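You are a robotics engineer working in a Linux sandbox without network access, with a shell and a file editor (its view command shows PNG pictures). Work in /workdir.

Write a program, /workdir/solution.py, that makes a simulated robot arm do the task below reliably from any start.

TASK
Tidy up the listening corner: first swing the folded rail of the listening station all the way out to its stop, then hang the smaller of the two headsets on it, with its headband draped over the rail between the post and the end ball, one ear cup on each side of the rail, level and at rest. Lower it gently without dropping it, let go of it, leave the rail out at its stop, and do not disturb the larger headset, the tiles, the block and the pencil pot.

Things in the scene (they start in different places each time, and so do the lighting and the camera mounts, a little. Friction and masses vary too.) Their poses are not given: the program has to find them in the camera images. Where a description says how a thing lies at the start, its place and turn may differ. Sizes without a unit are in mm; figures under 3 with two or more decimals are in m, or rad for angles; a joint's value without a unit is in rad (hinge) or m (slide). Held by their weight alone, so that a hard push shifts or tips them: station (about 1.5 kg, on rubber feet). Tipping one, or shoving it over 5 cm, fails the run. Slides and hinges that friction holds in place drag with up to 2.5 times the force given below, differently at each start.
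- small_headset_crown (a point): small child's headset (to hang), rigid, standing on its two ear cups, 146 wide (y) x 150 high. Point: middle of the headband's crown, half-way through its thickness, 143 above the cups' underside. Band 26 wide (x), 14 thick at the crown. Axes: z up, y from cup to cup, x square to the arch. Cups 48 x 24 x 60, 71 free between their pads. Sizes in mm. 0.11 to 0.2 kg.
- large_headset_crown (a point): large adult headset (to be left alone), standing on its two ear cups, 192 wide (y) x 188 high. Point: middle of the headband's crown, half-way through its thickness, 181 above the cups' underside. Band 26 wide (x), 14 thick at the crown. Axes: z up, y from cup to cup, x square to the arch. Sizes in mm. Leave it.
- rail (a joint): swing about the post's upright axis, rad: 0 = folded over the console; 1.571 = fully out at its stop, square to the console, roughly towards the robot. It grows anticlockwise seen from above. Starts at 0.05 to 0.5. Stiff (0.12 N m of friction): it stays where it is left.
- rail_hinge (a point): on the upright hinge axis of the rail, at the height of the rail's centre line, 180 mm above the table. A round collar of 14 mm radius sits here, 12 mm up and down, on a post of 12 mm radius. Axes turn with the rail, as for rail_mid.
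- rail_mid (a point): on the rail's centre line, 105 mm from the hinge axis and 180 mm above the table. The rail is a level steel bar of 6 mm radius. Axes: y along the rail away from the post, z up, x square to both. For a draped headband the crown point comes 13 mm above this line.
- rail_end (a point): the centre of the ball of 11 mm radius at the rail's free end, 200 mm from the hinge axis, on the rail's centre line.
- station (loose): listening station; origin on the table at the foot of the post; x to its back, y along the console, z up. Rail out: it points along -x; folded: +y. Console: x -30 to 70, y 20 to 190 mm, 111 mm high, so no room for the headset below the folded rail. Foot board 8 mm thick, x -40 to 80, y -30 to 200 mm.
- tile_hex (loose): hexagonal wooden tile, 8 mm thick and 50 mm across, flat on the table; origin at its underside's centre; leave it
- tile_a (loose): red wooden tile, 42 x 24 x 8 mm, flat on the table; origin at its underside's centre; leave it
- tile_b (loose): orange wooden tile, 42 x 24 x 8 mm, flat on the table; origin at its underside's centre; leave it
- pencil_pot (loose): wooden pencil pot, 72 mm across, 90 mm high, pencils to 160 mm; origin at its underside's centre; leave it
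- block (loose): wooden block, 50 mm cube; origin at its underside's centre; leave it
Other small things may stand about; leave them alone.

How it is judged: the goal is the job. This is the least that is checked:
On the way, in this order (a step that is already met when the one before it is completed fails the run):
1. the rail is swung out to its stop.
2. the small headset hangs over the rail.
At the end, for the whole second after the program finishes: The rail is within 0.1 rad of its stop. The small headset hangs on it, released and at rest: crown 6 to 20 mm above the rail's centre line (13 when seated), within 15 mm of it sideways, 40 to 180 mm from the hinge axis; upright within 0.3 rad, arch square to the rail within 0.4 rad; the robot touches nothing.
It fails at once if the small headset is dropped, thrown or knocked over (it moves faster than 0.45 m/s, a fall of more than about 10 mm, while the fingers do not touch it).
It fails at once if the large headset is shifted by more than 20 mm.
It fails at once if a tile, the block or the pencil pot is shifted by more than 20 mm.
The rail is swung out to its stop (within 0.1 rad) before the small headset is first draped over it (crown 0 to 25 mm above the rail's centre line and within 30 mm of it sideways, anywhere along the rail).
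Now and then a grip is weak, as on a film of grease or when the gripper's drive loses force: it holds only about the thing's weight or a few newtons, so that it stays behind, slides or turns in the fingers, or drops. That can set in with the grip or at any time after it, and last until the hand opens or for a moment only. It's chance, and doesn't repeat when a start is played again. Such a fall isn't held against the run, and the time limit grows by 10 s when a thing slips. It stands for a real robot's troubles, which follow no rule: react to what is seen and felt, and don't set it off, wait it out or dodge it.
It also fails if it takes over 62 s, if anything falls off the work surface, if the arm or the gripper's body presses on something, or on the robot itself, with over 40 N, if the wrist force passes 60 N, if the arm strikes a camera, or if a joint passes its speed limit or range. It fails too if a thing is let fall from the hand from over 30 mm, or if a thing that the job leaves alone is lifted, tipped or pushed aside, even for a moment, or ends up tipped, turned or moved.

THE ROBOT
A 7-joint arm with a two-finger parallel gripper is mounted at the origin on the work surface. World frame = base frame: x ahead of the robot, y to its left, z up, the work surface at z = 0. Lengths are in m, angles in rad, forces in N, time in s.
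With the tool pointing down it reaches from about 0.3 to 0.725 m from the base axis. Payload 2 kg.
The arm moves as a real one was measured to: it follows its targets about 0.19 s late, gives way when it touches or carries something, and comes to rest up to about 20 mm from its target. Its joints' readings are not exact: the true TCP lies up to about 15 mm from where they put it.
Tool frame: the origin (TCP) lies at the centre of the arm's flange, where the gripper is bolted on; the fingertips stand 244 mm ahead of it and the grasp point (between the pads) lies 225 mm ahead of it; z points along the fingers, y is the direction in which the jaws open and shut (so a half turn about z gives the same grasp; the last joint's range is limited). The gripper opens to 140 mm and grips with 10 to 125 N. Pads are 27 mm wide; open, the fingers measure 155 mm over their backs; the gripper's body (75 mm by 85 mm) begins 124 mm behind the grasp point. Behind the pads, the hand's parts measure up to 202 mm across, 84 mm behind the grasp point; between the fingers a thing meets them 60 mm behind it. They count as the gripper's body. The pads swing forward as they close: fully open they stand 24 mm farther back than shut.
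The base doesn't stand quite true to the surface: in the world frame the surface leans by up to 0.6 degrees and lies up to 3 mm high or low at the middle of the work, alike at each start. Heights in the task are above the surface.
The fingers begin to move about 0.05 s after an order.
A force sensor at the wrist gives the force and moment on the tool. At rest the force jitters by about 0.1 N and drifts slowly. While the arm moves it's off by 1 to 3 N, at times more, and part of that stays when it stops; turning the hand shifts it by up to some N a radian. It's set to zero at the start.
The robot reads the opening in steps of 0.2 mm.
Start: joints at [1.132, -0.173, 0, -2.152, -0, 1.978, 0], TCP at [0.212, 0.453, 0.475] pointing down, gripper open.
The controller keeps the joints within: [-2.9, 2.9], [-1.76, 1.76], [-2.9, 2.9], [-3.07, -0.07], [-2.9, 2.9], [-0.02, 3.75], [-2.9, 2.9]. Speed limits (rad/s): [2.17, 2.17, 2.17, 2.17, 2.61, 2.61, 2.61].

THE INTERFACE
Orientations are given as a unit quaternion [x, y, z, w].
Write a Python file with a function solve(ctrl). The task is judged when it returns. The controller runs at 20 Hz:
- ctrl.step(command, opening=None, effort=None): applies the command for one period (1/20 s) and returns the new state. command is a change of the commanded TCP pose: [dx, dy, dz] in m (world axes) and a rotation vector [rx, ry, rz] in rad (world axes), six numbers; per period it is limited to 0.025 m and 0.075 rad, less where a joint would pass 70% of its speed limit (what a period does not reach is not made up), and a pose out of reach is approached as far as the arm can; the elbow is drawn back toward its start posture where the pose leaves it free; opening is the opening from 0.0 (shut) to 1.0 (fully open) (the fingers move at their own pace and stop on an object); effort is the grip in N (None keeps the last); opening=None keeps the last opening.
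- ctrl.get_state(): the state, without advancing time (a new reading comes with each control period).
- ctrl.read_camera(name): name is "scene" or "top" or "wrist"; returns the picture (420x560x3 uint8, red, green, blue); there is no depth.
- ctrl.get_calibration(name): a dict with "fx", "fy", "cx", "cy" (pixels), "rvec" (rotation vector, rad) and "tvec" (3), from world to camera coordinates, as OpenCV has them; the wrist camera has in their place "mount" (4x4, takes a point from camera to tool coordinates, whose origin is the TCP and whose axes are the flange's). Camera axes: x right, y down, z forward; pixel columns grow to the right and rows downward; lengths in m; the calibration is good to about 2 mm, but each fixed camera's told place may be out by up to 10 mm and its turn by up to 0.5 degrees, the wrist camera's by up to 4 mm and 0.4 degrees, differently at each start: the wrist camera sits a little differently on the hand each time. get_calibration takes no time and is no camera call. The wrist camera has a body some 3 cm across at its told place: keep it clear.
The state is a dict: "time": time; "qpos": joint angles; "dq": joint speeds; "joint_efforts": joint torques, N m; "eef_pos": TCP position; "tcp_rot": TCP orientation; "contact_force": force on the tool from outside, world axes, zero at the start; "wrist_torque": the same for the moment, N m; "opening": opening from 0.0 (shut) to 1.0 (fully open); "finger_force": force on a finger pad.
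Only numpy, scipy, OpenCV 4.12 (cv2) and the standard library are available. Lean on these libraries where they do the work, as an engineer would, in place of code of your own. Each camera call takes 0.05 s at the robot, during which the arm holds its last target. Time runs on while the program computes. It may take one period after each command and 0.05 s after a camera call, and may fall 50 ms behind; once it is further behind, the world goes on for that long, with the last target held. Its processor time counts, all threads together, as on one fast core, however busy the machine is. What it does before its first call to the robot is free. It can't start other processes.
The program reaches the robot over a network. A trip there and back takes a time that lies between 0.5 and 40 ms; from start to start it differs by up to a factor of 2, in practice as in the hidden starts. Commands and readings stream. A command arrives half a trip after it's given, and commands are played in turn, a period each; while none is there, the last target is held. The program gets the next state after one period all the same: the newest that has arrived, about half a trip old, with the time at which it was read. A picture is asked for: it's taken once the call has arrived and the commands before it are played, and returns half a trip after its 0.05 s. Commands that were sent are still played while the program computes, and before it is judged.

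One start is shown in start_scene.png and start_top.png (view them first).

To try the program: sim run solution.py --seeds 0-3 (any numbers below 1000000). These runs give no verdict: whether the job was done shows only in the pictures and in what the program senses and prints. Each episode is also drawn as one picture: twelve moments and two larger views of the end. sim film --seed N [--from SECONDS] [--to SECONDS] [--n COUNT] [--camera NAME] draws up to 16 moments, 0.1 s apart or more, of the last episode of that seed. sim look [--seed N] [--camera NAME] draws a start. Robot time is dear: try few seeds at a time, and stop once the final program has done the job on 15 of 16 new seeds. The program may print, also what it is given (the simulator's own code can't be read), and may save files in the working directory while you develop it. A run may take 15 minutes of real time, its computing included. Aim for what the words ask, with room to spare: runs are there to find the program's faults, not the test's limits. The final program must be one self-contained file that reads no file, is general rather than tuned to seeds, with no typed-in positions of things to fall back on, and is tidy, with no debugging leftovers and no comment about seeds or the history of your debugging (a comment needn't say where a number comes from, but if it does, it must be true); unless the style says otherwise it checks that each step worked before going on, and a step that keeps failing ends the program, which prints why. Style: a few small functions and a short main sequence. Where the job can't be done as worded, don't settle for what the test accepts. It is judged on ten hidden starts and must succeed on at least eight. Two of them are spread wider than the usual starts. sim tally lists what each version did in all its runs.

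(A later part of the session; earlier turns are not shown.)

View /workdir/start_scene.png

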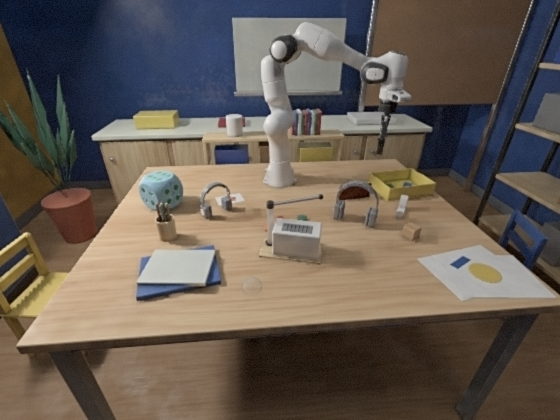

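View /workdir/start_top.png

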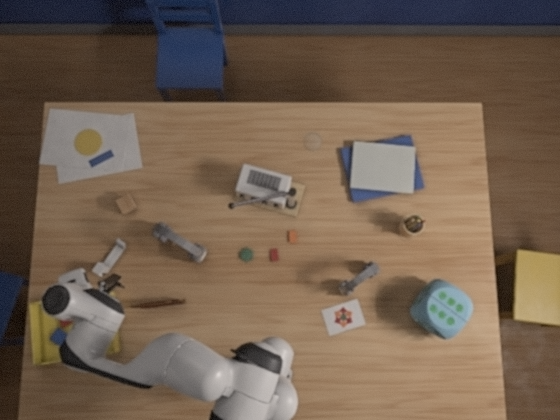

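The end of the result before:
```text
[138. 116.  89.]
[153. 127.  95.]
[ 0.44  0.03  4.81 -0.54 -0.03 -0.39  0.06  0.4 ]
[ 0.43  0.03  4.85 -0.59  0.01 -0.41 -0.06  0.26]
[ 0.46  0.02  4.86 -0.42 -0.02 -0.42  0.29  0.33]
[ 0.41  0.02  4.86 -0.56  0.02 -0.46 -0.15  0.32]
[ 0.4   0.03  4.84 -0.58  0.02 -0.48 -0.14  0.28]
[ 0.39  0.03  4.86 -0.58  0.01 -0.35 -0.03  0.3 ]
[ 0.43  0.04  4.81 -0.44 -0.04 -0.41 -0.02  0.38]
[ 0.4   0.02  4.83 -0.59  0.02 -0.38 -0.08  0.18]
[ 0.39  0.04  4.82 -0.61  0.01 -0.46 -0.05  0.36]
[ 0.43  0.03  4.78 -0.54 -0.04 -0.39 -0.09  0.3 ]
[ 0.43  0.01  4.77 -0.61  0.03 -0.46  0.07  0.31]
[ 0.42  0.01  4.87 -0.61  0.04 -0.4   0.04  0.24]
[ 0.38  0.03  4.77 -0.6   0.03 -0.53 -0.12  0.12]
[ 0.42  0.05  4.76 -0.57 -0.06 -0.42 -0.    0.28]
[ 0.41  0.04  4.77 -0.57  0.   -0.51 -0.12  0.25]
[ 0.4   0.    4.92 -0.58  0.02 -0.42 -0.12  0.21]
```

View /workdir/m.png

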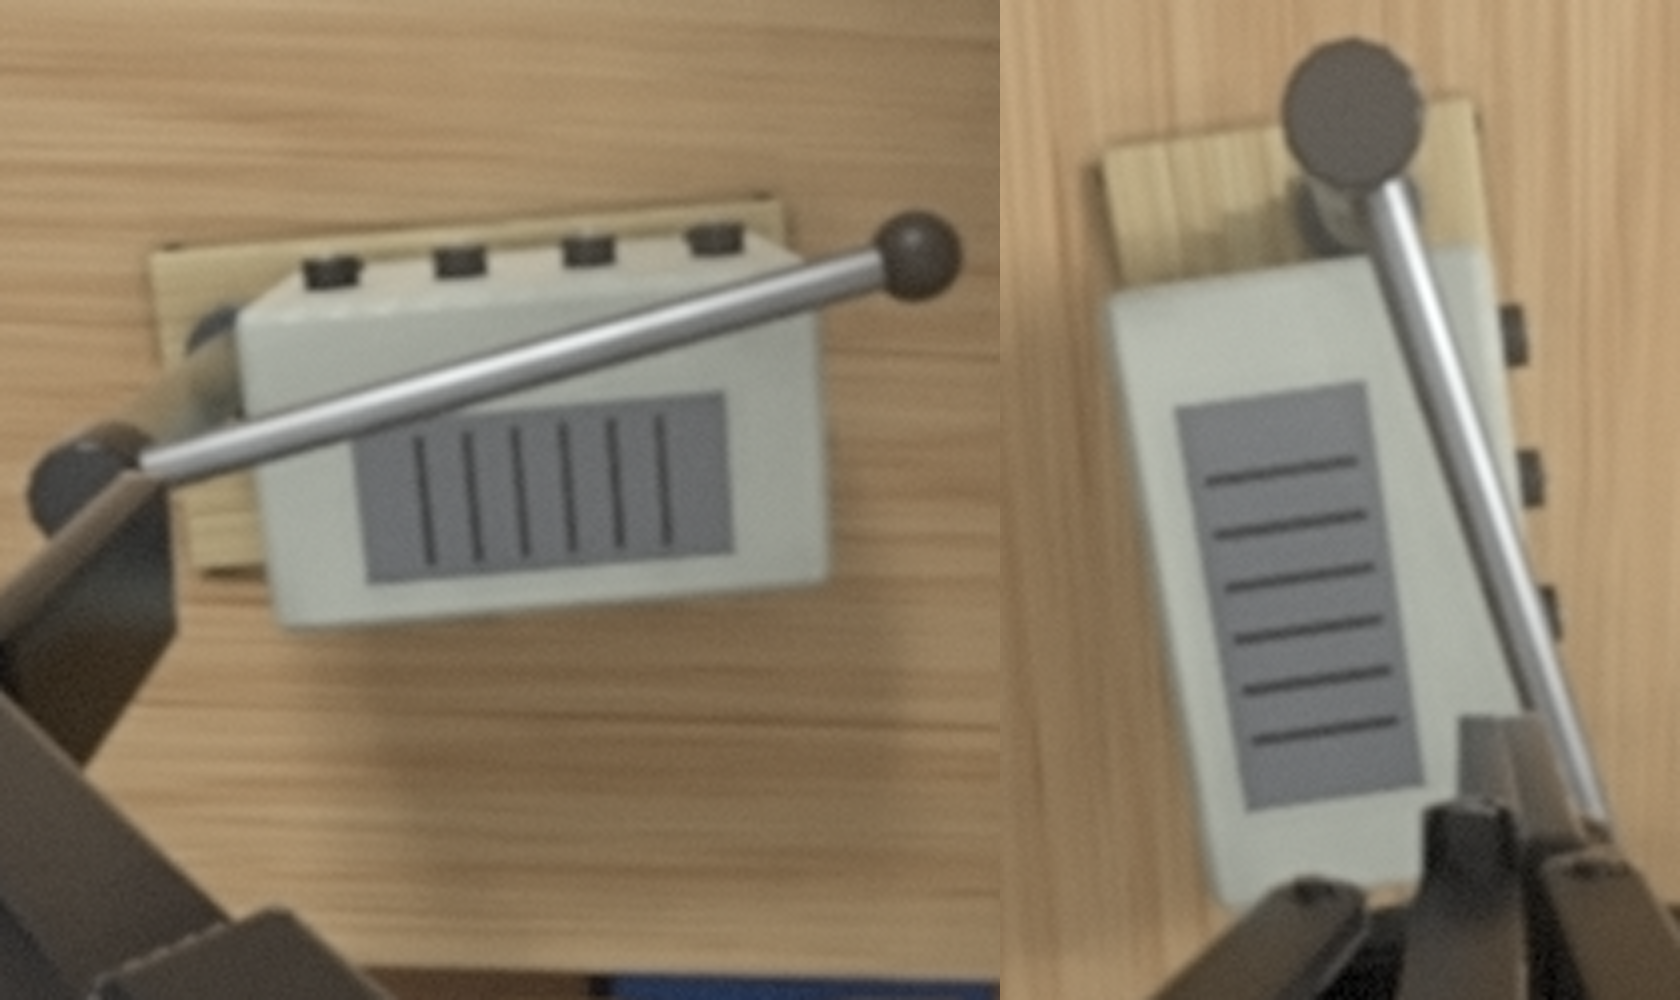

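```bash
cd /workdir; cat > vis.py <<'E'
import itertools

import cv2
import numpy as np
from scipy.ndimage import map_coordinates
from scipy.optimize import least_squares
from scipy.spatial.transform import Rotation

cv2.setNumThreads(1)

RAIL_Z, RAIL_LENGTH, RAIL_STOP = 0.180, 0.200, np.pi / 2
CROWN_Z, SEATED = 0.143, 0.013
TIP, PAD_HALF, SPAN = 0.244, 0.0135, 0.140

# How surfaces differ from the bare table: (blueness, brightness).
WOOD, GREY, PALE, DARK, STEEL = (0, 0), (0.35, -0.15), (0.45, 0.3), (0.15, -0.5), (0.25, -0.35)


# ---------------------------------------------------------------- geometry

def frame(xyz=(0, 0, 0), rotvec=(0, 0, 0)):
    T = np.eye(4)
    T[:3, :3], T[:3, 3] = Rotation.from_rotvec(rotvec).as_matrix(), xyz
    return T


def upright(x, y, z, yaw):
    return frame((x, y, z), (0, 0, yaw))


def apply(T, points):
    return np.asarray(points) @ T[:3, :3].T + T[:3, 3]


def box(xs, ys, zs):
    return np.array(list(itertools.product(xs, ys, zs)), float)


def disc(radius, z):
    a = np.linspace(0, 2 * np.pi, 16, endpoint=False)
    return np.c_[radius * np.cos(a), radius * np.sin(a), np.full(16, z)]


def placed(T, parts):
    return [(apply(T, points), shade) for points, shade in parts]


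def headset_parts(width, height):
    """Convex parts of a headset, with the origin at its crown point."""
    k, radius = width / 0.146, width / 2
    cup = np.vstack([box((-0.024, 0.024), (0.0365, 0.071), (0.015, 0.045)),
                     box((-0.011, 0.011), (0.0365, 0.071), (0, 0.060))]) * k - (0, 0, height - 0.007)
    parts = [cup, cup * (1, -1, 1)]
    for i in sorted(range(-4, 5), key=abs, reverse=True):
        half = radius * np.tan(np.pi / 18)
        thickness = 0.014 if abs(i) <= 2 else 0.004
        piece = np.vstack([box((-0.013, 0.013), (-half, half), (radius - 0.004, radius)),
                           box((-0.011, 0.011), (-0.8 * half, 0.8 * half), (radius - thickness,))])
        parts.append(apply(frame((0, 0, 0.007 - radius), (i * np.pi / 9, 0, 0)), piece))
    return [(points, GREY) for points in parts]


def rail_parts():
    """The rail along +y, with the origin on the table under the hinge."""
    bar = np.vstack([apply(frame((0, y, RAIL_Z), (np.pi / 2, 0, 0)), disc(0.006, 0)) for y in (0.014, 0.19)])
    ball = np.vstack([disc(0.011 * np.cos(a), 0.011 * np.sin(a)) for a in np.linspace(-1.2, 1.2, 7)])
    collar = np.vstack([disc(0.014, RAIL_Z - 0.012), disc(0.014, RAIL_Z + 0.012)])
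    return [(bar, STEEL), (ball + (0, RAIL_LENGTH, RAIL_Z), DARK), (collar, DARK)]


SMALL, LARGE, RAIL = headset_parts(0.146, 0.150), headset_parts(0.192, 0.188), rail_parts()
CONSOLE = [(box((-0.03, 0.07), (0.02, 0.19), (0.008, 0.111)), PALE),
           (box((0.005, 0.055), (0.05, 0.16), (0.111,)), GREY)]


def station_model(p):
    """p: x, y, z and yaw of the station, and the rail's swing."""
    return placed(upright(*p[:4]), CONSOLE) + placed(upright(*p[:3], p[3] + p[4]), RAIL)


# ---------------------------------------------------------------- vision

class View:
    """A picture, as (blueness, brightness) against the table's wood, and the camera that took it."""

    def __init__(self, picture, calibration, camera_from_world):
        c = calibration
        self.K = np.array([[c["fx"], 0, c["cx"]], [0, c["fy"], c["cy"]], [0, 0, 1]])
        self.T = camera_from_world
        rgb = picture.astype(np.float32)
        middle = rgb[60:330:4, 100:460:4].reshape(-1, 3) + 1
        red, _, blue = middle.T
        wood = np.median(middle[(red > 1.25 * blue) & (red > np.median(red) * 0.8)], axis=0)
        self.image = np.dstack([rgb[..., 2] - rgb[..., 0] * wood[2] / wood[0],
                                rgb.mean(axis=2) - wood.mean()]) / wood.mean()
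        self.hidden = np.zeros(picture.shape[:2], np.uint8)

    def project(self, points):
        q = apply(self.T, points) @ self.K.T
        return q[..., :2] / q[..., 2:]

    def at_height(self, pixel, z):
        T = np.linalg.inv(self.T)
        ray = T[:3, :3] @ np.linalg.solve(self.K, [*pixel, 1])
        return T[:3, 3] + ray * (z - T[2, 3]) / ray[2]


def fill(canvas, pixels, value):
    cv2.fillConvexPoly(canvas, cv2.convexHull(np.round(pixels * 16).astype(np.int32)), value, shift=4)


def match(view, model, p, reach, z):
    """Slide the model's picture up to `reach` over the view; returns the best score and p moved there."""
    parts = model(p)
    pixels = [view.project(points) for points, _ in parts]
    anchor = np.array([p[0], p[1], z])
    per_metre = view.K[0, 0] / apply(view.T, anchor)[2]
    low = np.floor(np.vstack(pixels).min(axis=0) - 0.015 * per_metre).astype(int)
    size = np.ceil(np.vstack(pixels).max(axis=0) + 0.015 * per_metre).astype(int) - low
    template = np.zeros((size[1], size[0], 2), np.float32)
    for px, (_, shade) in zip(pixels, parts):
        fill(template, px - low, shade)
    r = int(reach * per_metre)
    shift = np.float32([[1, 0, r - low[0]], [0, 1, r - low[1]]])
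    region = cv2.warpAffine(view.image, shift, tuple(size + 2 * r), flags=cv2.INTER_NEAREST)
    weights = np.float32([1, 0.5])
    template = cv2.GaussianBlur(template, (3, 3), 0) * weights
    misfit = cv2.matchTemplate(region * weights, template, cv2.TM_SQDIFF)
    best, _, where, _ = cv2.minMaxLoc(misfit)
    moved = view.at_height(view.project(anchor) + where - r, z)
    return 1 - best / np.sum(template ** 2), np.r_[moved[:2], p[2:]]


def outline(view, parts):
    """Samples on the model's visible edges: vertex pairs, blend, outward normal and expected contrast."""
    pixels = [view.project(points) for points, _ in parts]
    shades = np.array([WOOD] + [shade for _, shade in parts])
    labels = np.zeros(view.hidden.shape, np.uint8)
    rows, first = [], 0
    for label, px in enumerate(pixels, 1):
        fill(labels, px, label)
        hull = cv2.convexHull(px.astype(np.float32), returnPoints=False).ravel()
        ends = np.r_[hull, hull[0]]
        run = np.r_[0, np.cumsum(np.linalg.norm(np.diff(px[ends], axis=0), axis=1))]
        side, blend = np.divmod(np.interp(np.arange(1, run[-1], 2.5), run, np.arange(len(run))), 1)
        side = side.astype(int)
        rows.append(np.c_[first + ends[side], first + ends[side + 1], np.full(len(side), label), blend])
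        first += len(px)
    rows, px = np.vstack(rows), np.vstack(pixels)
    (i, j, label), blend = rows[:, :3].astype(int).T, rows[:, 3:]
    along = px[j] - px[i]
    normal = along[:, ::-1] * (1, -1) / np.linalg.norm(along, axis=1, keepdims=True)
    at = px[i] + blend * along
    outside = map_coordinates(labels, (at + 2.5 * normal).T[::-1], order=0)
    contrast = shades[label] - shades[outside]
    keep = (outside < label) & contrast.any(axis=1)
    keep &= map_coordinates(view.hidden, at.T[::-1], order=0, cval=1) == 0
    return i[keep], j[keep], blend[keep], normal[keep], contrast[keep], at[keep]


def find_edges(view, at, normal, contrast, reach):
    """Offset along each normal of the best step with the expected contrast, and its strength."""
    steps = np.arange(-reach - 1, reach + 1.01, 0.25)
    grid = (at[:, None] + steps[:, None] * normal[:, None]).astype(np.float32)
    profile = cv2.remap(cv2.GaussianBlur(view.image, (3, 3), 0.7), grid, None, cv2.INTER_LINEAR,
                        borderMode=cv2.BORDER_REPLICATE)
    signal = np.einsum("nsc,nc->ns", profile, contrast / np.linalg.norm(contrast, axis=1, keepdims=True))
    drop, steps = signal[:, :-8] - signal[:, 8:], steps[4:-4]
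    best = np.argmax(drop * np.exp(-0.25 * (steps / reach) ** 2), axis=1)
    return steps[best], drop[np.arange(len(best)), best]


def fit(views, model, p, spread, reaches=(8, 5, 3, 2, 2)):
    """Pull the model's edges onto the pictures'. Returns p and the share of its edges that were found."""
    prior, p, spread = np.array(p, float), np.array(p, float), np.array(spread)
    for reach in reaches:
        found = []
        for view in views:
            i, j, blend, normal, contrast, at = outline(view, model(p))
            if len(at) < 20:
                return prior, 0.0
            offset, strength = find_edges(view, at, normal, contrast, reach)
            found.append((view, i, j, blend, normal, at + offset[:, None] * normal, np.clip(strength / 0.12, 0, 1)))

        def misses(q):
            points = np.vstack([points for points, _ in model(q)])
            return np.concatenate([
                np.sum((view.project(points[i] * (1 - blend) + points[j] * blend) - edge) * normal, axis=1)
                for view, i, j, blend, normal, edge, _ in found])

        weight = np.concatenate([f[-1] for f in found])
        p = least_squares(lambda q: np.r_[weight * misses(q), (q - prior) / spread], p,
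                          x_scale=spread, loss="soft_l1", f_scale=reach / 4, max_nfev=4).x
    return p, np.mean((np.abs(misses(p)) < 1.5) & (weight > 0.5))


def search(view, model, starts, reach, z):
    """Matches from all the starts, best first."""
    return sorted((match(view, model, np.array(p), reach, z) for p in starts), key=lambda m: -m[0])


def survey(view, model, rest, yaws, z):
    """Places on the work area that look like the model, best first. rest(yaw) gives p beyond x and y."""
    starts = [(x, y, *rest(yaw)) for x in (0.38, 0.64) for y in (-0.39, -0.13, 0.13, 0.39) for yaw in yaws]
    places = []
    for _, p in search(view, model, starts, 0.14, z):
        if len(places) < 4 and all(np.hypot(*(p - q)[:2]) > 0.08 for q in places):
            places.append(p)
    finer = [search(view, model, [(*p[:2], *rest(p[3] + d)) for d in np.linspace(-0.3, 0.3, 9)], 0.03, z)[0]
             for p in places]
    return sorted(finer, key=lambda m: -m[0])


def small_model(p):
    return placed(upright(*p), SMALL)


def large_model(p):
    return placed(upright(*p), LARGE)
E
cat > t1.py <<'E'
from vis import *
import pickle,glob,time
def draw(im,view,parts,col,k=1):
    at=outline(view,parts)[-1]
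    for a in at: cv2.circle(im,tuple(np.round((a+.5)*k-.5).astype(int)),0 if k<3 else 1,col,-1)
if __name__=='__main__':
  out=[]
  for f in sorted(glob.glob('data/s*')):
    c,r=pickle.load(open(f,'rb')); t=time.process_time()
    v=View(r[1][1],c['top'],frame(c['top']['tvec'],c['top']['rvec']))
    Y=np.arange(0,np.pi,np.pi/10)
    S=survey(v,small_model,lambda y:(.143,y),Y,.1); L=survey(v,large_model,lambda y:(.181,y),Y,.13)
    T=survey(v,station_model,lambda y:(0,y,.27),np.linspace(-.6,.6,5),.12)
    print(round(time.process_time()-t,2))
    for n,X in zip('SLT',(S,L,T)): print('  ',n,' '.join(f'{s:.2f}@({p[0]:.2f},{p[1]:.2f},{p[3]:.2f})' for s,p in X))
    im=r[1][1][...,::-1].copy()
    draw(im,v,small_model(S[0][1]),(0,255,0));draw(im,v,large_model(L[0][1]),(0,0,255));draw(im,v,station_model(T[0][1]),(255,0,0))
    out.append(im[100:330,80:480])
  cv2.imwrite('m.png',np.vstack([np.hstack(out[i:i+4]) for i in (0,4,8,12)]))
E
OMP_NUM_THREADS=1 python3 t1.py
```

View /workdir/m.png

```text
3.17
   S 0.49@(0.45,0.25,0.70) 0.45@(0.44,-0.25,0.08) 0.22@(0.42,0.15,2.50) 0.20@(0.79,0.47,1.65)
   L 0.45@(0.43,-0.23,0.16) 0.33@(0.43,0.17,2.51) 0.29@(0.78,0.48,1.65) 0.28@(0.45,0.24,0.40)
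   T 0.58@(0.63,-0.08,-0.22) 0.49@(0.68,-0.09,0.07) 0.39@(0.74,0.41,0.30) 0.35@(0.69,0.51,0.08)
3.08
   S 0.57@(0.49,0.29,1.72) 0.55@(0.47,-0.33,2.75) 0.25@(0.48,-0.26,0.40) 0.24@(0.51,0.09,1.58)
   L 0.54@(0.47,-0.31,2.90) 0.33@(0.50,0.28,1.72) 0.28@(0.71,0.53,0.08) 0.15@(0.52,0.13,2.20)
   T 0.65@(0.67,-0.09,-0.07) 0.51@(0.72,-0.09,0.30) 0.50@(0.73,-0.53,0.00) 0.43@(0.78,0.43,0.60)
3.09
   S 0.37@(0.41,0.35,1.73) 0.25@(0.79,0.47,1.65) 0.24@(0.37,-0.33,2.90) 0.14@(0.65,-0.00,1.57)
   L 0.28@(0.77,0.46,1.50) 0.26@(0.37,-0.32,2.98) 0.23@(0.68,0.52,0.08) 0.17@(0.68,-0.01,1.57)
   T 0.58@(0.54,-0.16,-0.30) 0.39@(0.70,-0.54,0.00) 0.36@(0.74,0.42,0.45) 0.33@(0.68,0.50,0.08)
3.18
   S 0.31@(0.39,-0.38,1.88) 0.25@(0.50,0.06,1.58) 0.21@(0.78,-0.11,0.00) 0.05@(0.56,0.16,0.00)
   L 0.19@(0.80,-0.09,-0.22) 0.16@(0.73,-0.16,1.50) 0.14@(0.36,-0.38,1.57) 0.13@(0.50,0.11,2.35)
   T 0.67@(0.66,0.02,-0.15) 0.48@(0.72,0.01,0.30) 0.38@(0.71,-0.53,0.00) 0.27@(0.77,0.43,0.68)
3.17
   S 0.54@(0.47,-0.33,1.11) 0.42@(0.41,0.30,0.08) 0.20@(0.75,-0.16,1.57) 0.15@(0.36,0.24,1.66)
   L 0.42@(0.39,0.32,0.24) 0.24@(0.45,-0.32,1.09) 0.15@(0.34,0.25,1.66) 0.14@(0.72,-0.16,1.57)
   T 0.70@(0.57,0.03,0.15) 0.42@(0.72,-0.53,0.00) 0.35@(0.22,-0.38,0.45) 0.25@(0.75,0.43,0.38)
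3.2
   S 0.59@(0.49,-0.26,0.24) 0.48@(0.38,0.28,2.44) 0.33@(0.47,-0.21,0.96) 0.23@(0.55,0.05,1.57)
   L 0.58@(0.48,-0.24,0.31) 0.26@(0.36,0.17,0.08) 0.22@(0.43,-0.30,1.58) 0.22@(0.42,0.26,1.65)
   T 0.73@(0.53,0.02,-0.22) 0.57@(0.57,0.01,-0.00) 0.35@(0.74,0.42,0.38) 0.32@(0.69,0.51,0.08)
3.16
   S 0.60@(0.45,-0.34,0.00) 0.38@(0.34,0.29,2.83) 0.23@(0.73,-0.20,1.81) 0.20@(0.34,0.09,1.65)
   L 0.36@(0.34,0.30,2.90) 0.31@(0.44,-0.34,0.08) 0.19@(0.35,0.17,0.39) 0.17@(0.71,-0.19,1.57)
   T 0.72@(0.67,-0.03,-0.08) 0.33@(0.26,-0.37,0.90) 0.32@(0.74,0.40,0.52) 0.29@(0.69,0.49,0.08)
3.09
   S 0.35@(0.41,-0.28,1.02) 0.29@(0.42,0.31,-0.08) 0.24@(0.62,0.01,0.00) 0.17@(0.56,-0.07,1.57)
   L 0.23@(0.60,-0.00,0.00) 0.22@(0.41,0.30,-0.22) 0.21@(0.77,0.47,1.65) 0.20@(0.68,0.52,0.15)
   T 0.54@(0.55,-0.10,-0.22) 0.42@(0.62,-0.11,0.30) 0.42@(0.74,0.42,0.60) 0.29@(0.70,-0.54,0.00)
3.11
   S 0.63@(0.44,0.25,0.00) 0.56@(0.44,-0.38,0.00) 0.32@(0.42,0.19,2.50) 0.29@(0.37,0.04,1.57)
   L 0.65@(0.43,0.27,0.00) 0.37@(0.43,0.12,2.98) 0.36@(0.44,-0.37,0.08) 0.21@(0.37,0.20,1.65)
   T 0.66@(0.54,-0.04,-0.22) 0.46@(0.61,-0.05,0.30) 0.29@(0.76,0.42,0.60) 0.25@(0.39,0.16,-0.08)
3.04
   S 0.46@(0.41,-0.35,1.96) 0.16@(0.45,-0.30,-0.08) 0.13@(0.37,0.23,-0.15) 0.09@(0.74,-0.19,1.57)
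   L 0.26@(0.39,-0.35,1.72) 0.15@(0.44,-0.30,-0.22) 0.15@(0.36,0.24,2.90) 0.04@(0.49,0.03,1.57)
   T 0.70@(0.51,-0.07,-0.08) 0.46@(0.57,-0.07,0.38) 0.39@(0.21,-0.40,0.45) 0.27@(0.68,0.52,0.00)
3.23
   S 0.48@(0.46,-0.24,0.15) 0.38@(0.39,0.26,2.75) 0.24@(0.33,0.20,1.72) 0.19@(0.40,0.05,1.56)
   L 0.38@(0.40,0.27,2.75) 0.25@(0.45,-0.23,0.24) 0.21@(0.32,0.17,2.12) 0.17@(0.40,-0.28,1.58)
   T 0.61@(0.62,-0.08,-0.38) 0.44@(0.71,-0.10,0.30) 0.35@(0.76,0.43,0.38) 0.33@(0.69,0.52,0.00)
3.25
   S 0.47@(0.48,-0.29,0.15) 0.27@(0.44,0.14,2.98) 0.25@(0.66,0.09,1.57) 0.24@(0.39,0.51,0.40)
   L 0.41@(0.47,-0.27,0.24) 0.29@(0.69,0.16,-0.08) 0.22@(0.42,-0.33,1.57) 0.21@(0.45,0.16,3.05)
   T 0.51@(0.63,0.06,-0.22) 0.46@(0.68,0.05,-0.00) 0.38@(0.78,0.43,0.38) 0.35@(0.72,0.52,0.08)
3.24
   S 0.23@(0.46,0.31,0.00) 0.20@(0.45,-0.39,2.27) 0.08@(0.33,0.07,1.57) 0.07@(0.71,0.10,0.00)
   L 0.20@(0.69,0.08,0.00) 0.17@(0.78,0.46,1.65) 0.16@(0.45,0.30,-0.08) 0.12@(0.69,0.50,0.00)
   T 0.49@(0.66,-0.02,0.00) 0.38@(0.21,-0.39,0.45) 0.37@(0.71,-0.55,0.00) 0.31@(0.75,0.41,0.45)
3.3
   S 0.48@(0.40,-0.25,1.02) 0.38@(0.41,0.28,2.68) 0.29@(0.39,0.05,1.72) 0.27@(0.35,0.21,1.96)
   L 0.40@(0.41,0.29,2.68) 0.31@(0.39,-0.24,1.03) 0.21@(0.35,0.19,2.50) 0.21@(0.37,0.05,1.72)
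   T 0.48@(0.69,0.03,-0.22) 0.43@(0.75,0.02,0.07) 0.36@(0.26,-0.36,0.82) 0.34@(0.77,0.40,0.45)
3.14
   S 0.46@(0.45,-0.29,0.46) 0.33@(0.49,0.24,1.57) 0.12@(0.21,-0.20,1.50) 0.08@(0.73,-0.16,1.57)
   L 0.40@(0.44,-0.28,0.55) 0.20@(0.77,0.48,1.57) 0.18@(0.60,0.02,-0.08) 0.16@(0.49,0.23,1.57)
   T 0.61@(0.55,-0.08,-0.08) 0.46@(0.62,-0.08,0.38) 0.42@(0.70,-0.53,-0.08) 0.32@(0.75,0.43,0.60)
3.14
   S 0.51@(0.48,0.19,0.16) 0.50@(0.42,-0.30,2.75) 0.42@(0.69,0.50,0.08) 0.40@(0.78,0.46,1.57)
   L 0.46@(0.41,-0.28,2.90) 0.42@(0.76,0.47,1.65) 0.37@(0.67,0.52,0.08) 0.32@(0.48,0.18,0.08)
   T 0.56@(0.66,-0.08,-0.08) 0.55@(0.70,-0.54,0.00) 0.36@(0.75,0.41,0.68) 0.33@(0.67,0.49,0.00)
```

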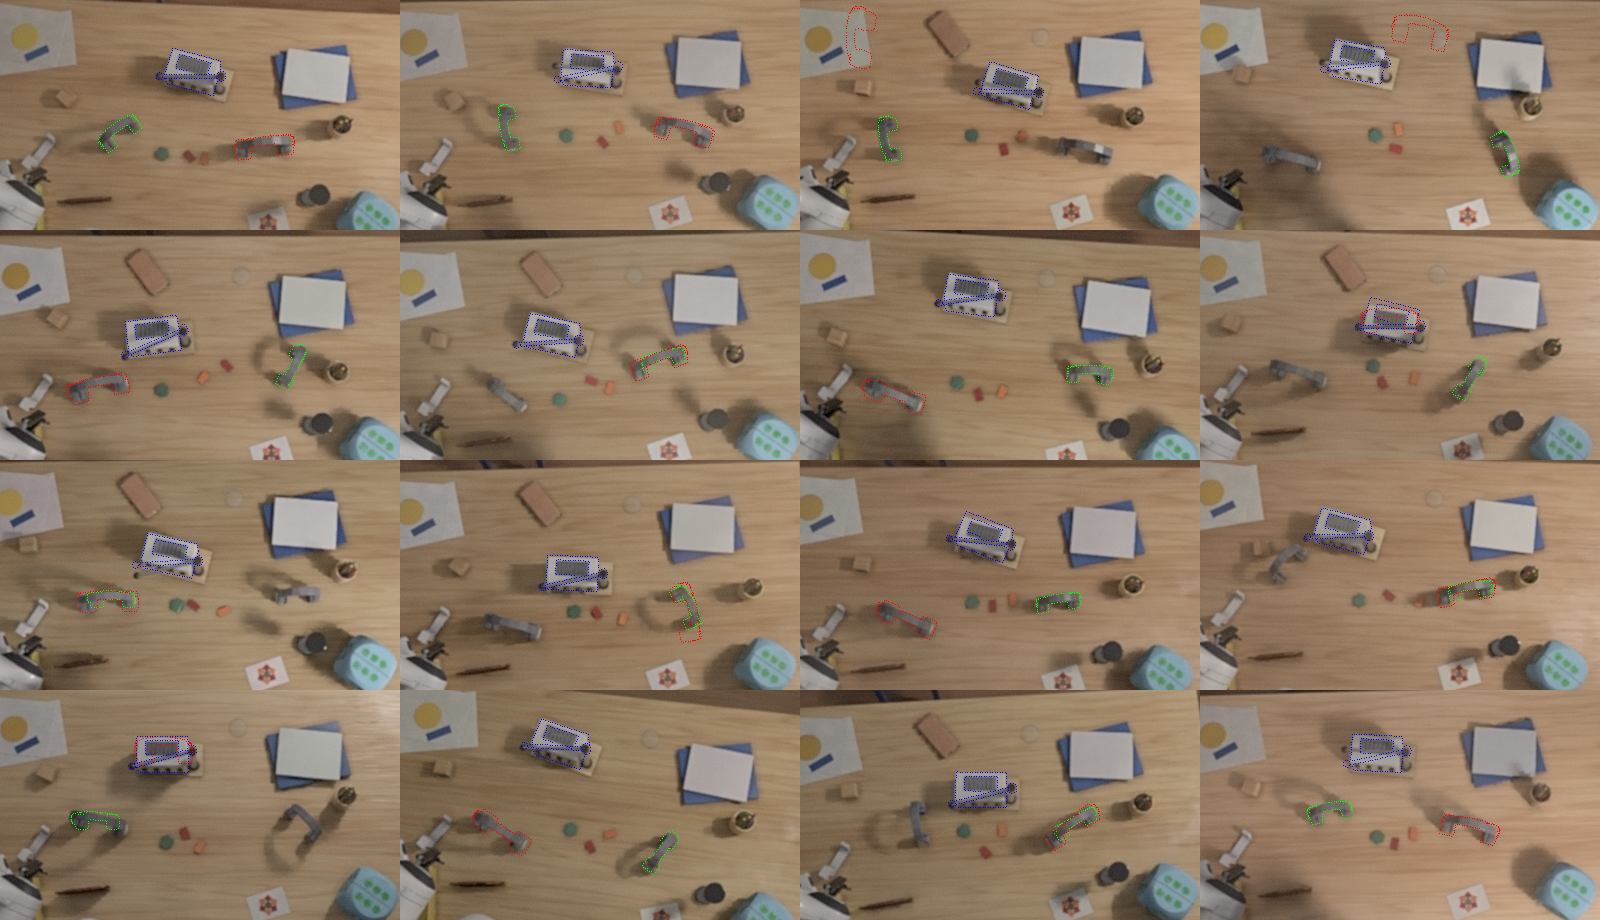

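```bash
cd /workdir; python3 - <<'E'
s=open('vis.py').read()
s=s.replace('''        self.hidden =''','''        ratio = np.log((rgb[..., 2] + 4) / (rgb[..., 0] + 4) * wood[0] / wood[2])
        self.grey = np.clip((ratio - 0.1) / 0.3, 0, 1).astype(np.float32)
        self.hidden =''')
a=s.index("def match"); b=s.index("def outline")
s=s[:a]+'''def match(view, model, p, reach, z):
    """Slide the model's picture up to `reach` over the view; returns the best correlation and p moved there."""
    parts = model(p)
    pixels = [view.project(points) for points, _ in parts]
    anchor = np.array([p[0], p[1], z])
    per_metre = view.K[0, 0] / apply(view.T, anchor)[2]
    low = np.floor(np.vstack(pixels).min(axis=0) - 0.025 * per_metre).astype(int)
    size = np.ceil(np.vstack(pixels).max(axis=0) + 0.025 * per_metre).astype(int) - low
    template = np.zeros((size[1], size[0], 2), np.float32)
    for px, (_, shade) in zip(pixels, parts):
        fill(template, px - low, (1, shade[1]))
    r = int(reach * per_metre)
    shift = np.float32([[1, 0, r - low[0]], [0, 1, r - low[1]]])
    region = cv2.warpAffine(view.grey, shift, tuple(size + 2 * r), flags=cv2.INTER_NEAREST)
    _, best, _, where = cv2.minMaxLoc(cv2.matchTemplate(region, cv2.blur(template, (3, 3)), cv2.TM_CCOEFF_NORMED))
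    moved = view.at_height(view.project(anchor) + where - r, z)
    return best, np.r_[moved[:2], p[2:]]


'''+s[b:]
s=s.replace("self.grey = np.clip((ratio - 0.1) / 0.3, 0, 1).astype(np.float32)","grey = np.clip((ratio - 0.1) / 0.3, 0, 1)\n        self.grey = np.dstack([grey, grey * self.image[..., 1]]).astype(np.float32)")
a=s.index("def survey"); b=s.index("def small_model")
s=s[:a]+'''def grey_patches(view, z):
    """Middles of the grey patches within the arm's reach."""
    _, _, stats, middles = cv2.connectedComponentsWithStats((view.grey[..., 0] > 0.6).astype(np.uint8))
    places = [view.at_height(m, z)[:2] for m, area in zip(middles[1:], stats[1:, 4]) if area > 120]
    return [q for q in places if q[0] > 0.15 and 0.25 < np.hypot(*q) < 0.8]


def survey(view, model, rest, yaws, z):
    """The best match at each grey patch, best first. rest(yaw) gives p beyond x and y."""
    found = []
    for xy in grey_patches(view, z):
        _, p = search(view, model, [(*xy, *rest(yaw)) for yaw in yaws], 0.1, z)[0]
        found.append(search(view, model, [(*p[:2], *rest(p[3] + d)) for d in (-0.16, -0.08, 0, 0.08, 0.16)], 0.02, z)[0])
    return sorted(found, key=lambda m: -m[0])


'''+s[b:]
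open('vis.py','w').write(s)
E
OMP_NUM_THREADS=1 python3 t1.py | cut -c1-125
cat > t2.py <<'E'
from t1 import *
def wv(r,cal):
    s=r[2]; T=np.eye(4); T[:3,:3]=Rotation.from_quat(s['tcp_rot']).as_matrix(); T[:3,3]=s['eef_pos']
    return View(r[1],cal['wrist'],np.linalg.inv(T@cal['wrist']['mount']))
P=[pickle.load(open(f,'rb')) for f in sorted(glob.glob('data/p*'))]
out=[]
for k,i,model,p,sp in [(0,2,small_model,(.44,-.22,.143,1.8),0),(0,3,small_model,(.44,-.22,.143,1.8),0),(1,5,small_model,(.44,-.22,.143,1.8),0),(1,6,small_model,(.44,-.22,.143,1.8),0),(1,7,small_model,(.44,-.22,.143,1.8),0),(0,1,large_model,(.41,.27,.181,-.4),0),(1,1,station_model,(.69,.02,0,.1,.2),0),(1,3,station_model,(.69,.02,0,.1,.2),0)]:
    cal,rec,_=P[k]; r=[x for x in rec if x[0]=='wrist'][i]; v=wv(r,cal); t=time.process_time()
    sc,p=search(v,model,[np.r_[p[:3],p[3]+d,p[4:]] for d in (-.1,0,.1)],.03,.12)[0]
    q,g=fit([v],model,p,[.01,.01,.01,.1,.1][:len(p)])
    print(round(sc,2),p.round(3),q.round(4),round(g,2),round(time.process_time()-t,2))
    im=cv2.resize(r[1][...,::-1],None,fx=3,fy=3,interpolation=cv2.INTER_CUBIC); draw(im,v,model(q),(0,255,0),3)
    c=v.project(np.vstack([a for a,_ in model(q)])); c=(c.min(0)+c.max(0))*1.5
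    out.append(cv2.getRectSubPix(im,(480,560),tuple(c)))
cv2.imwrite('m2.png',np.vstack([np.hstack(out[:4]),np.hstack(out[4:])]))
E
OMP_NUM_THREADS=1 python3 t2.py
```

View /workdir/m2.png

```text
3.25
   S 0.87@(0.45,0.26,0.71) 0.78@(0.43,-0.25,0.16) 0.57@(0.68,0.02,2.83) 0.54@(0.37,0.49,0.63) 0.52@(0.19,-0.20,2.04) 0.51@(0.
   L 0.77@(0.43,-0.23,0.23) 0.63@(0.68,0.02,2.83) 0.63@(0.42,0.26,1.10) 0.57@(0.23,-0.35,0.63) 0.57@(0.23,-0.35,0.63) 0.49@(0
   T 0.84@(0.63,-0.08,-0.22) 0.71@(0.26,-0.66,0.76) 0.49@(0.16,-0.34,0.22) 0.49@(0.16,-0.34,0.14) 0.48@(0.59,-0.43,-0.76) 0.4
2.92
   S 0.86@(0.49,0.29,1.72) 0.81@(0.47,-0.32,2.75) 0.55@(0.39,0.50,0.71) 0.54@(0.70,0.02,2.67) 0.52@(0.29,-0.38,0.00) 0.48@(0.
   L 0.80@(0.46,-0.31,2.83) 0.64@(0.48,0.28,1.88) 0.63@(0.69,0.01,2.83) 0.56@(0.26,-0.36,0.55) 0.55@(0.25,-0.35,0.55) 0.53@(0
   T 0.84@(0.65,-0.08,-0.30) 0.70@(0.13,-0.64,-0.76) 0.53@(0.19,-0.33,0.22) 0.53@(0.19,-0.34,0.22) 0.50@(0.65,-0.49,0.14) 0.4
2.55
   S 0.84@(0.41,0.35,1.80) 0.77@(0.37,-0.32,2.91) 0.58@(0.60,-0.06,2.67) 0.56@(0.36,0.49,0.63) 0.48@(0.18,-0.21,2.12) 0.44@(0
   L 0.73@(0.37,-0.31,2.91) 0.63@(0.60,-0.07,2.67) 0.62@(0.41,0.34,1.96) 0.51@(0.66,-0.32,1.72) 0.42@(0.37,0.45,0.31) 0.41@(0
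   T 0.84@(0.55,-0.15,-0.30) 0.71@(0.25,-0.68,0.68) 0.55@(0.16,-0.35,0.22) 0.48@(0.63,-0.50,0.22) 0.43@(0.28,-0.39,-0.68) 0.3
2.15
   S 0.86@(0.37,0.34,2.91) 0.85@(0.39,-0.38,1.96) 0.55@(0.71,0.12,2.75) 0.45@(0.19,-0.19,2.12) 0.44@(0.65,-0.31,1.80) 0.44@(0
   L 0.79@(0.36,0.33,2.91) 0.62@(0.40,-0.36,2.12) 0.61@(0.70,0.12,2.75) 0.53@(0.67,-0.31,1.80) 0.41@(0.20,-0.57,1.88) 0.35@(0
   T 0.88@(0.65,0.03,-0.30) 0.69@(0.12,-0.64,-0.76) 0.54@(0.18,-0.34,0.30) 0.47@(0.63,-0.49,0.14) 0.46@(0.29,0.25,-0.46) 0.41
2.89
   S 0.83@(0.47,-0.33,1.10) 0.81@(0.40,0.32,0.31) 0.54@(0.57,0.15,0.47) 0.52@(0.28,-0.38,0.00) 0.50@(0.37,0.50,0.79) 0.46@(0.
   L 0.82@(0.40,0.32,0.23) 0.61@(0.44,-0.31,0.94) 0.58@(0.57,0.14,0.39) 0.55@(0.24,-0.36,0.55) 0.55@(0.24,-0.36,0.55) 0.53@(0
   T 0.87@(0.57,0.03,0.16) 0.68@(0.12,-0.65,-0.76) 0.51@(0.18,-0.34,0.22) 0.51@(0.17,-0.34,0.22) 0.48@(0.65,-0.49,0.22) 0.47@
2.56
   S 0.86@(0.38,0.27,2.43) 0.82@(0.48,-0.25,0.31) 0.56@(0.37,0.49,0.63) 0.52@(0.28,-0.38,0.00) 0.51@(0.59,0.12,2.59) 0.44@(0.
   L 0.80@(0.47,-0.24,0.31) 0.65@(0.38,0.27,2.43) 0.58@(0.58,0.12,2.67) 0.51@(0.24,-0.36,0.55) 0.51@(0.67,-0.32,1.73) 0.48@(0
   T 0.90@(0.53,0.03,-0.30) 0.72@(0.26,-0.68,0.68) 0.53@(0.18,-0.34,0.30) 0.49@(0.64,-0.50,0.22) 0.45@(0.46,-0.35,0.22) 0.41@
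2.9
   S 0.86@(0.45,-0.34,0.00) 0.86@(0.34,0.31,2.83) 0.51@(0.71,0.06,2.75) 0.50@(0.38,0.42,2.83) 0.49@(0.27,-0.40,0.08) 0.45@(0.
   L 0.85@(0.34,0.30,2.83) 0.63@(0.44,-0.33,0.23) 0.60@(0.70,0.07,2.83) 0.56@(0.23,-0.38,0.55) 0.56@(0.23,-0.37,0.55) 0.51@(0
   T 0.90@(0.66,-0.03,-0.16) 0.68@(0.11,-0.67,-0.76) 0.51@(0.16,-0.36,0.22) 0.51@(0.16,-0.36,0.22) 0.49@(0.64,-0.51,0.22) 0.4
2.5
   S 0.83@(0.41,0.30,2.91) 0.79@(0.40,-0.28,0.94) 0.58@(0.59,-0.01,2.83) 0.53@(0.36,0.49,0.71) 0.50@(0.13,-0.21,1.57) 0.45@(0
   L 0.77@(0.41,0.30,2.83) 0.61@(0.58,-0.01,2.83) 0.60@(0.40,-0.27,0.94) 0.52@(0.65,-0.31,1.72) 0.52@(0.23,-0.35,0.63) 0.43@(
   T 0.82@(0.54,-0.10,-0.30) 0.73@(0.25,-0.66,0.76) 0.49@(0.16,-0.34,0.30) 0.47@(0.63,-0.49,0.22) 0.45@(0.36,0.20,-0.44) 0.34
2.9
   S 0.87@(0.44,-0.37,0.08) 0.82@(0.44,0.28,0.15) 0.54@(0.59,0.05,2.59) 0.53@(0.38,0.49,0.63) 0.51@(0.28,-0.38,0.08) 0.45@(0.
   L 0.86@(0.43,0.27,0.08) 0.66@(0.44,-0.36,0.15) 0.59@(0.59,0.05,2.67) 0.57@(0.25,-0.36,0.55) 0.57@(0.24,-0.36,0.63) 0.49@(0
   T 0.85@(0.54,-0.04,-0.30) 0.66@(0.12,-0.64,-0.76) 0.50@(0.38,0.17,-0.30) 0.48@(0.17,-0.34,0.22) 0.48@(0.17,-0.33,0.14) 0.4
2.51
   S 0.82@(0.37,0.24,2.91) 0.80@(0.41,-0.35,2.04) 0.53@(0.37,0.48,0.71) 0.50@(0.55,0.03,2.75) 0.46@(0.19,-0.22,2.04) 0.43@(0.
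   L 0.81@(0.36,0.24,2.83) 0.59@(0.43,-0.32,2.51) 0.57@(0.54,0.03,2.91) 0.50@(0.67,-0.33,1.72) 0.41@(0.38,0.45,0.71) 0.39@(0.
   T 0.86@(0.50,-0.07,-0.16) 0.70@(0.26,-0.70,0.68) 0.56@(0.18,-0.36,0.30) 0.47@(0.65,-0.51,0.22) 0.46@(0.29,0.15,-0.44) 0.39
2.93
   S 0.86@(0.40,0.27,2.75) 0.82@(0.46,-0.24,0.23) 0.57@(0.69,0.01,2.67) 0.54@(0.38,0.50,0.71) 0.50@(0.28,-0.38,0.16) 0.47@(0.
   L 0.81@(0.40,0.27,2.75) 0.64@(0.68,0.01,2.75) 0.63@(0.44,-0.22,0.39) 0.57@(0.26,-0.35,0.55) 0.57@(0.25,-0.35,0.55) 0.50@(0
   T 0.85@(0.62,-0.08,-0.38) 0.70@(0.28,-0.66,0.76) 0.52@(0.19,-0.33,0.30) 0.51@(0.18,-0.34,0.14) 0.48@(0.66,-0.48,0.22) 0.48
2.89
   S 0.82@(0.56,0.34,0.94) 0.80@(0.48,-0.28,0.23) 0.55@(0.39,0.50,0.79) 0.55@(0.69,0.16,2.75) 0.50@(0.29,-0.38,0.16) 0.49@(0.
   L 0.73@(0.47,-0.27,0.31) 0.61@(0.69,0.16,2.83) 0.57@(0.53,0.34,1.34) 0.56@(0.26,-0.35,0.55) 0.56@(0.26,-0.35,0.63) 0.53@(0
   T 0.81@(0.64,0.06,-0.22) 0.72@(0.28,-0.67,0.76) 0.49@(0.19,-0.33,0.22) 0.49@(0.19,-0.33,0.22) 0.47@(0.61,-0.42,-0.76) 0.42
2.56
   S 0.80@(0.45,-0.39,2.28) 0.80@(0.45,0.30,2.99) 0.59@(0.69,0.09,-0.16) 0.52@(0.37,0.49,0.79) 0.50@(0.19,-0.21,2.04) 0.45@(0
   L 0.74@(0.45,0.30,2.91) 0.58@(0.68,0.08,-0.16) 0.58@(0.45,-0.37,2.67) 0.52@(0.67,-0.33,1.72) 0.44@(0.20,-0.59,1.65) 0.44@(
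   T 0.80@(0.66,-0.02,0.00) 0.71@(0.27,-0.67,0.76) 0.55@(0.17,-0.35,0.22) 0.46@(0.59,-0.44,-0.76) 0.44@(0.40,0.20,-0.44) 0.38
2.94
   S 0.87@(0.40,-0.25,1.02) 0.86@(0.42,0.30,2.75) 0.59@(0.75,0.13,2.83) 0.53@(0.38,0.48,0.71) 0.50@(0.19,-0.21,2.04) 0.48@(0.
   L 0.83@(0.41,0.29,2.75) 0.66@(0.39,-0.25,1.02) 0.61@(0.74,0.13,2.91) 0.59@(0.24,-0.36,0.63) 0.58@(0.24,-0.37,0.63) 0.51@(0
   T 0.83@(0.69,0.03,-0.22) 0.70@(0.27,-0.68,0.76) 0.49@(0.17,-0.35,0.22) 0.49@(0.35,0.21,-0.68) 0.48@(0.59,-0.44,-0.76) 0.48
2.86
   S 0.84@(0.48,0.24,1.73) 0.81@(0.44,-0.28,0.55) 0.56@(0.59,0.04,0.23) 0.52@(0.36,0.50,0.79) 0.50@(0.26,-0.37,0.31) 0.49@(0.
   L 0.78@(0.44,-0.28,0.55) 0.63@(0.47,0.23,1.88) 0.60@(0.59,0.02,2.91) 0.59@(0.23,-0.35,0.63) 0.58@(0.24,-0.35,0.55) 0.52@(0
   T 0.83@(0.55,-0.08,-0.08) 0.70@(0.25,-0.67,0.68) 0.50@(0.15,-0.33,0.08) 0.50@(0.16,-0.33,0.14) 0.47@(0.64,-0.48,0.22) 0.43
2.91
   S 0.83@(0.48,0.19,0.23) 0.79@(0.42,-0.29,2.83) 0.57@(0.69,0.04,2.75) 0.56@(0.35,0.48,0.79) 0.49@(0.18,-0.21,1.88) 0.49@(0.
   L 0.75@(0.41,-0.28,2.83) 0.63@(0.68,0.02,2.91) 0.59@(0.45,0.21,0.71) 0.55@(0.66,-0.32,1.72) 0.47@(0.37,0.45,0.71) 0.44@(0.
   T 0.83@(0.64,-0.07,-0.22) 0.71@(0.11,-0.65,-0.76) 0.55@(0.18,-0.39,0.30) 0.52@(0.64,-0.50,0.22) 0.46@(0.11,-0.34,-0.44) 0.
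0.62 [ 0.468 -0.254  0.143  1.9  ] [ 0.4731 -0.2666  0.1357  1.7873] 0.75 0.1
0.7 [ 0.471 -0.25   0.143  1.8  ] [ 0.4743 -0.2612  0.1349  1.7748] 0.87 0.08
0.17 [ 0.486 -0.344  0.143  1.7  ] [ 0.4761 -0.2648  0.148   1.755 ] 0.34 0.11
0.43 [ 0.463 -0.253  0.143  1.7  ] [ 0.4718 -0.2695  0.1372  1.7871] 0.74 0.09
0.39 [ 0.458 -0.247  0.143  1.7  ] [ 0.4683 -0.2613  0.1358  1.7726] 0.6 0.09
0.82 [ 0.441  0.257  0.181 -0.5  ] [ 0.4472  0.2648  0.1731 -0.502 ] 0.58 0.09
0.86 [ 0.712 -0.008  0.     0.1    0.2  ] [ 0.7112 -0.0082  0.004   0.0942  0.2096] 0.81 0.11
0.8 [0.71 0.   0.   0.1  0.2 ] [ 0.7099 -0.0027  0.004   0.092   0.2127] 0.68 0.12
```

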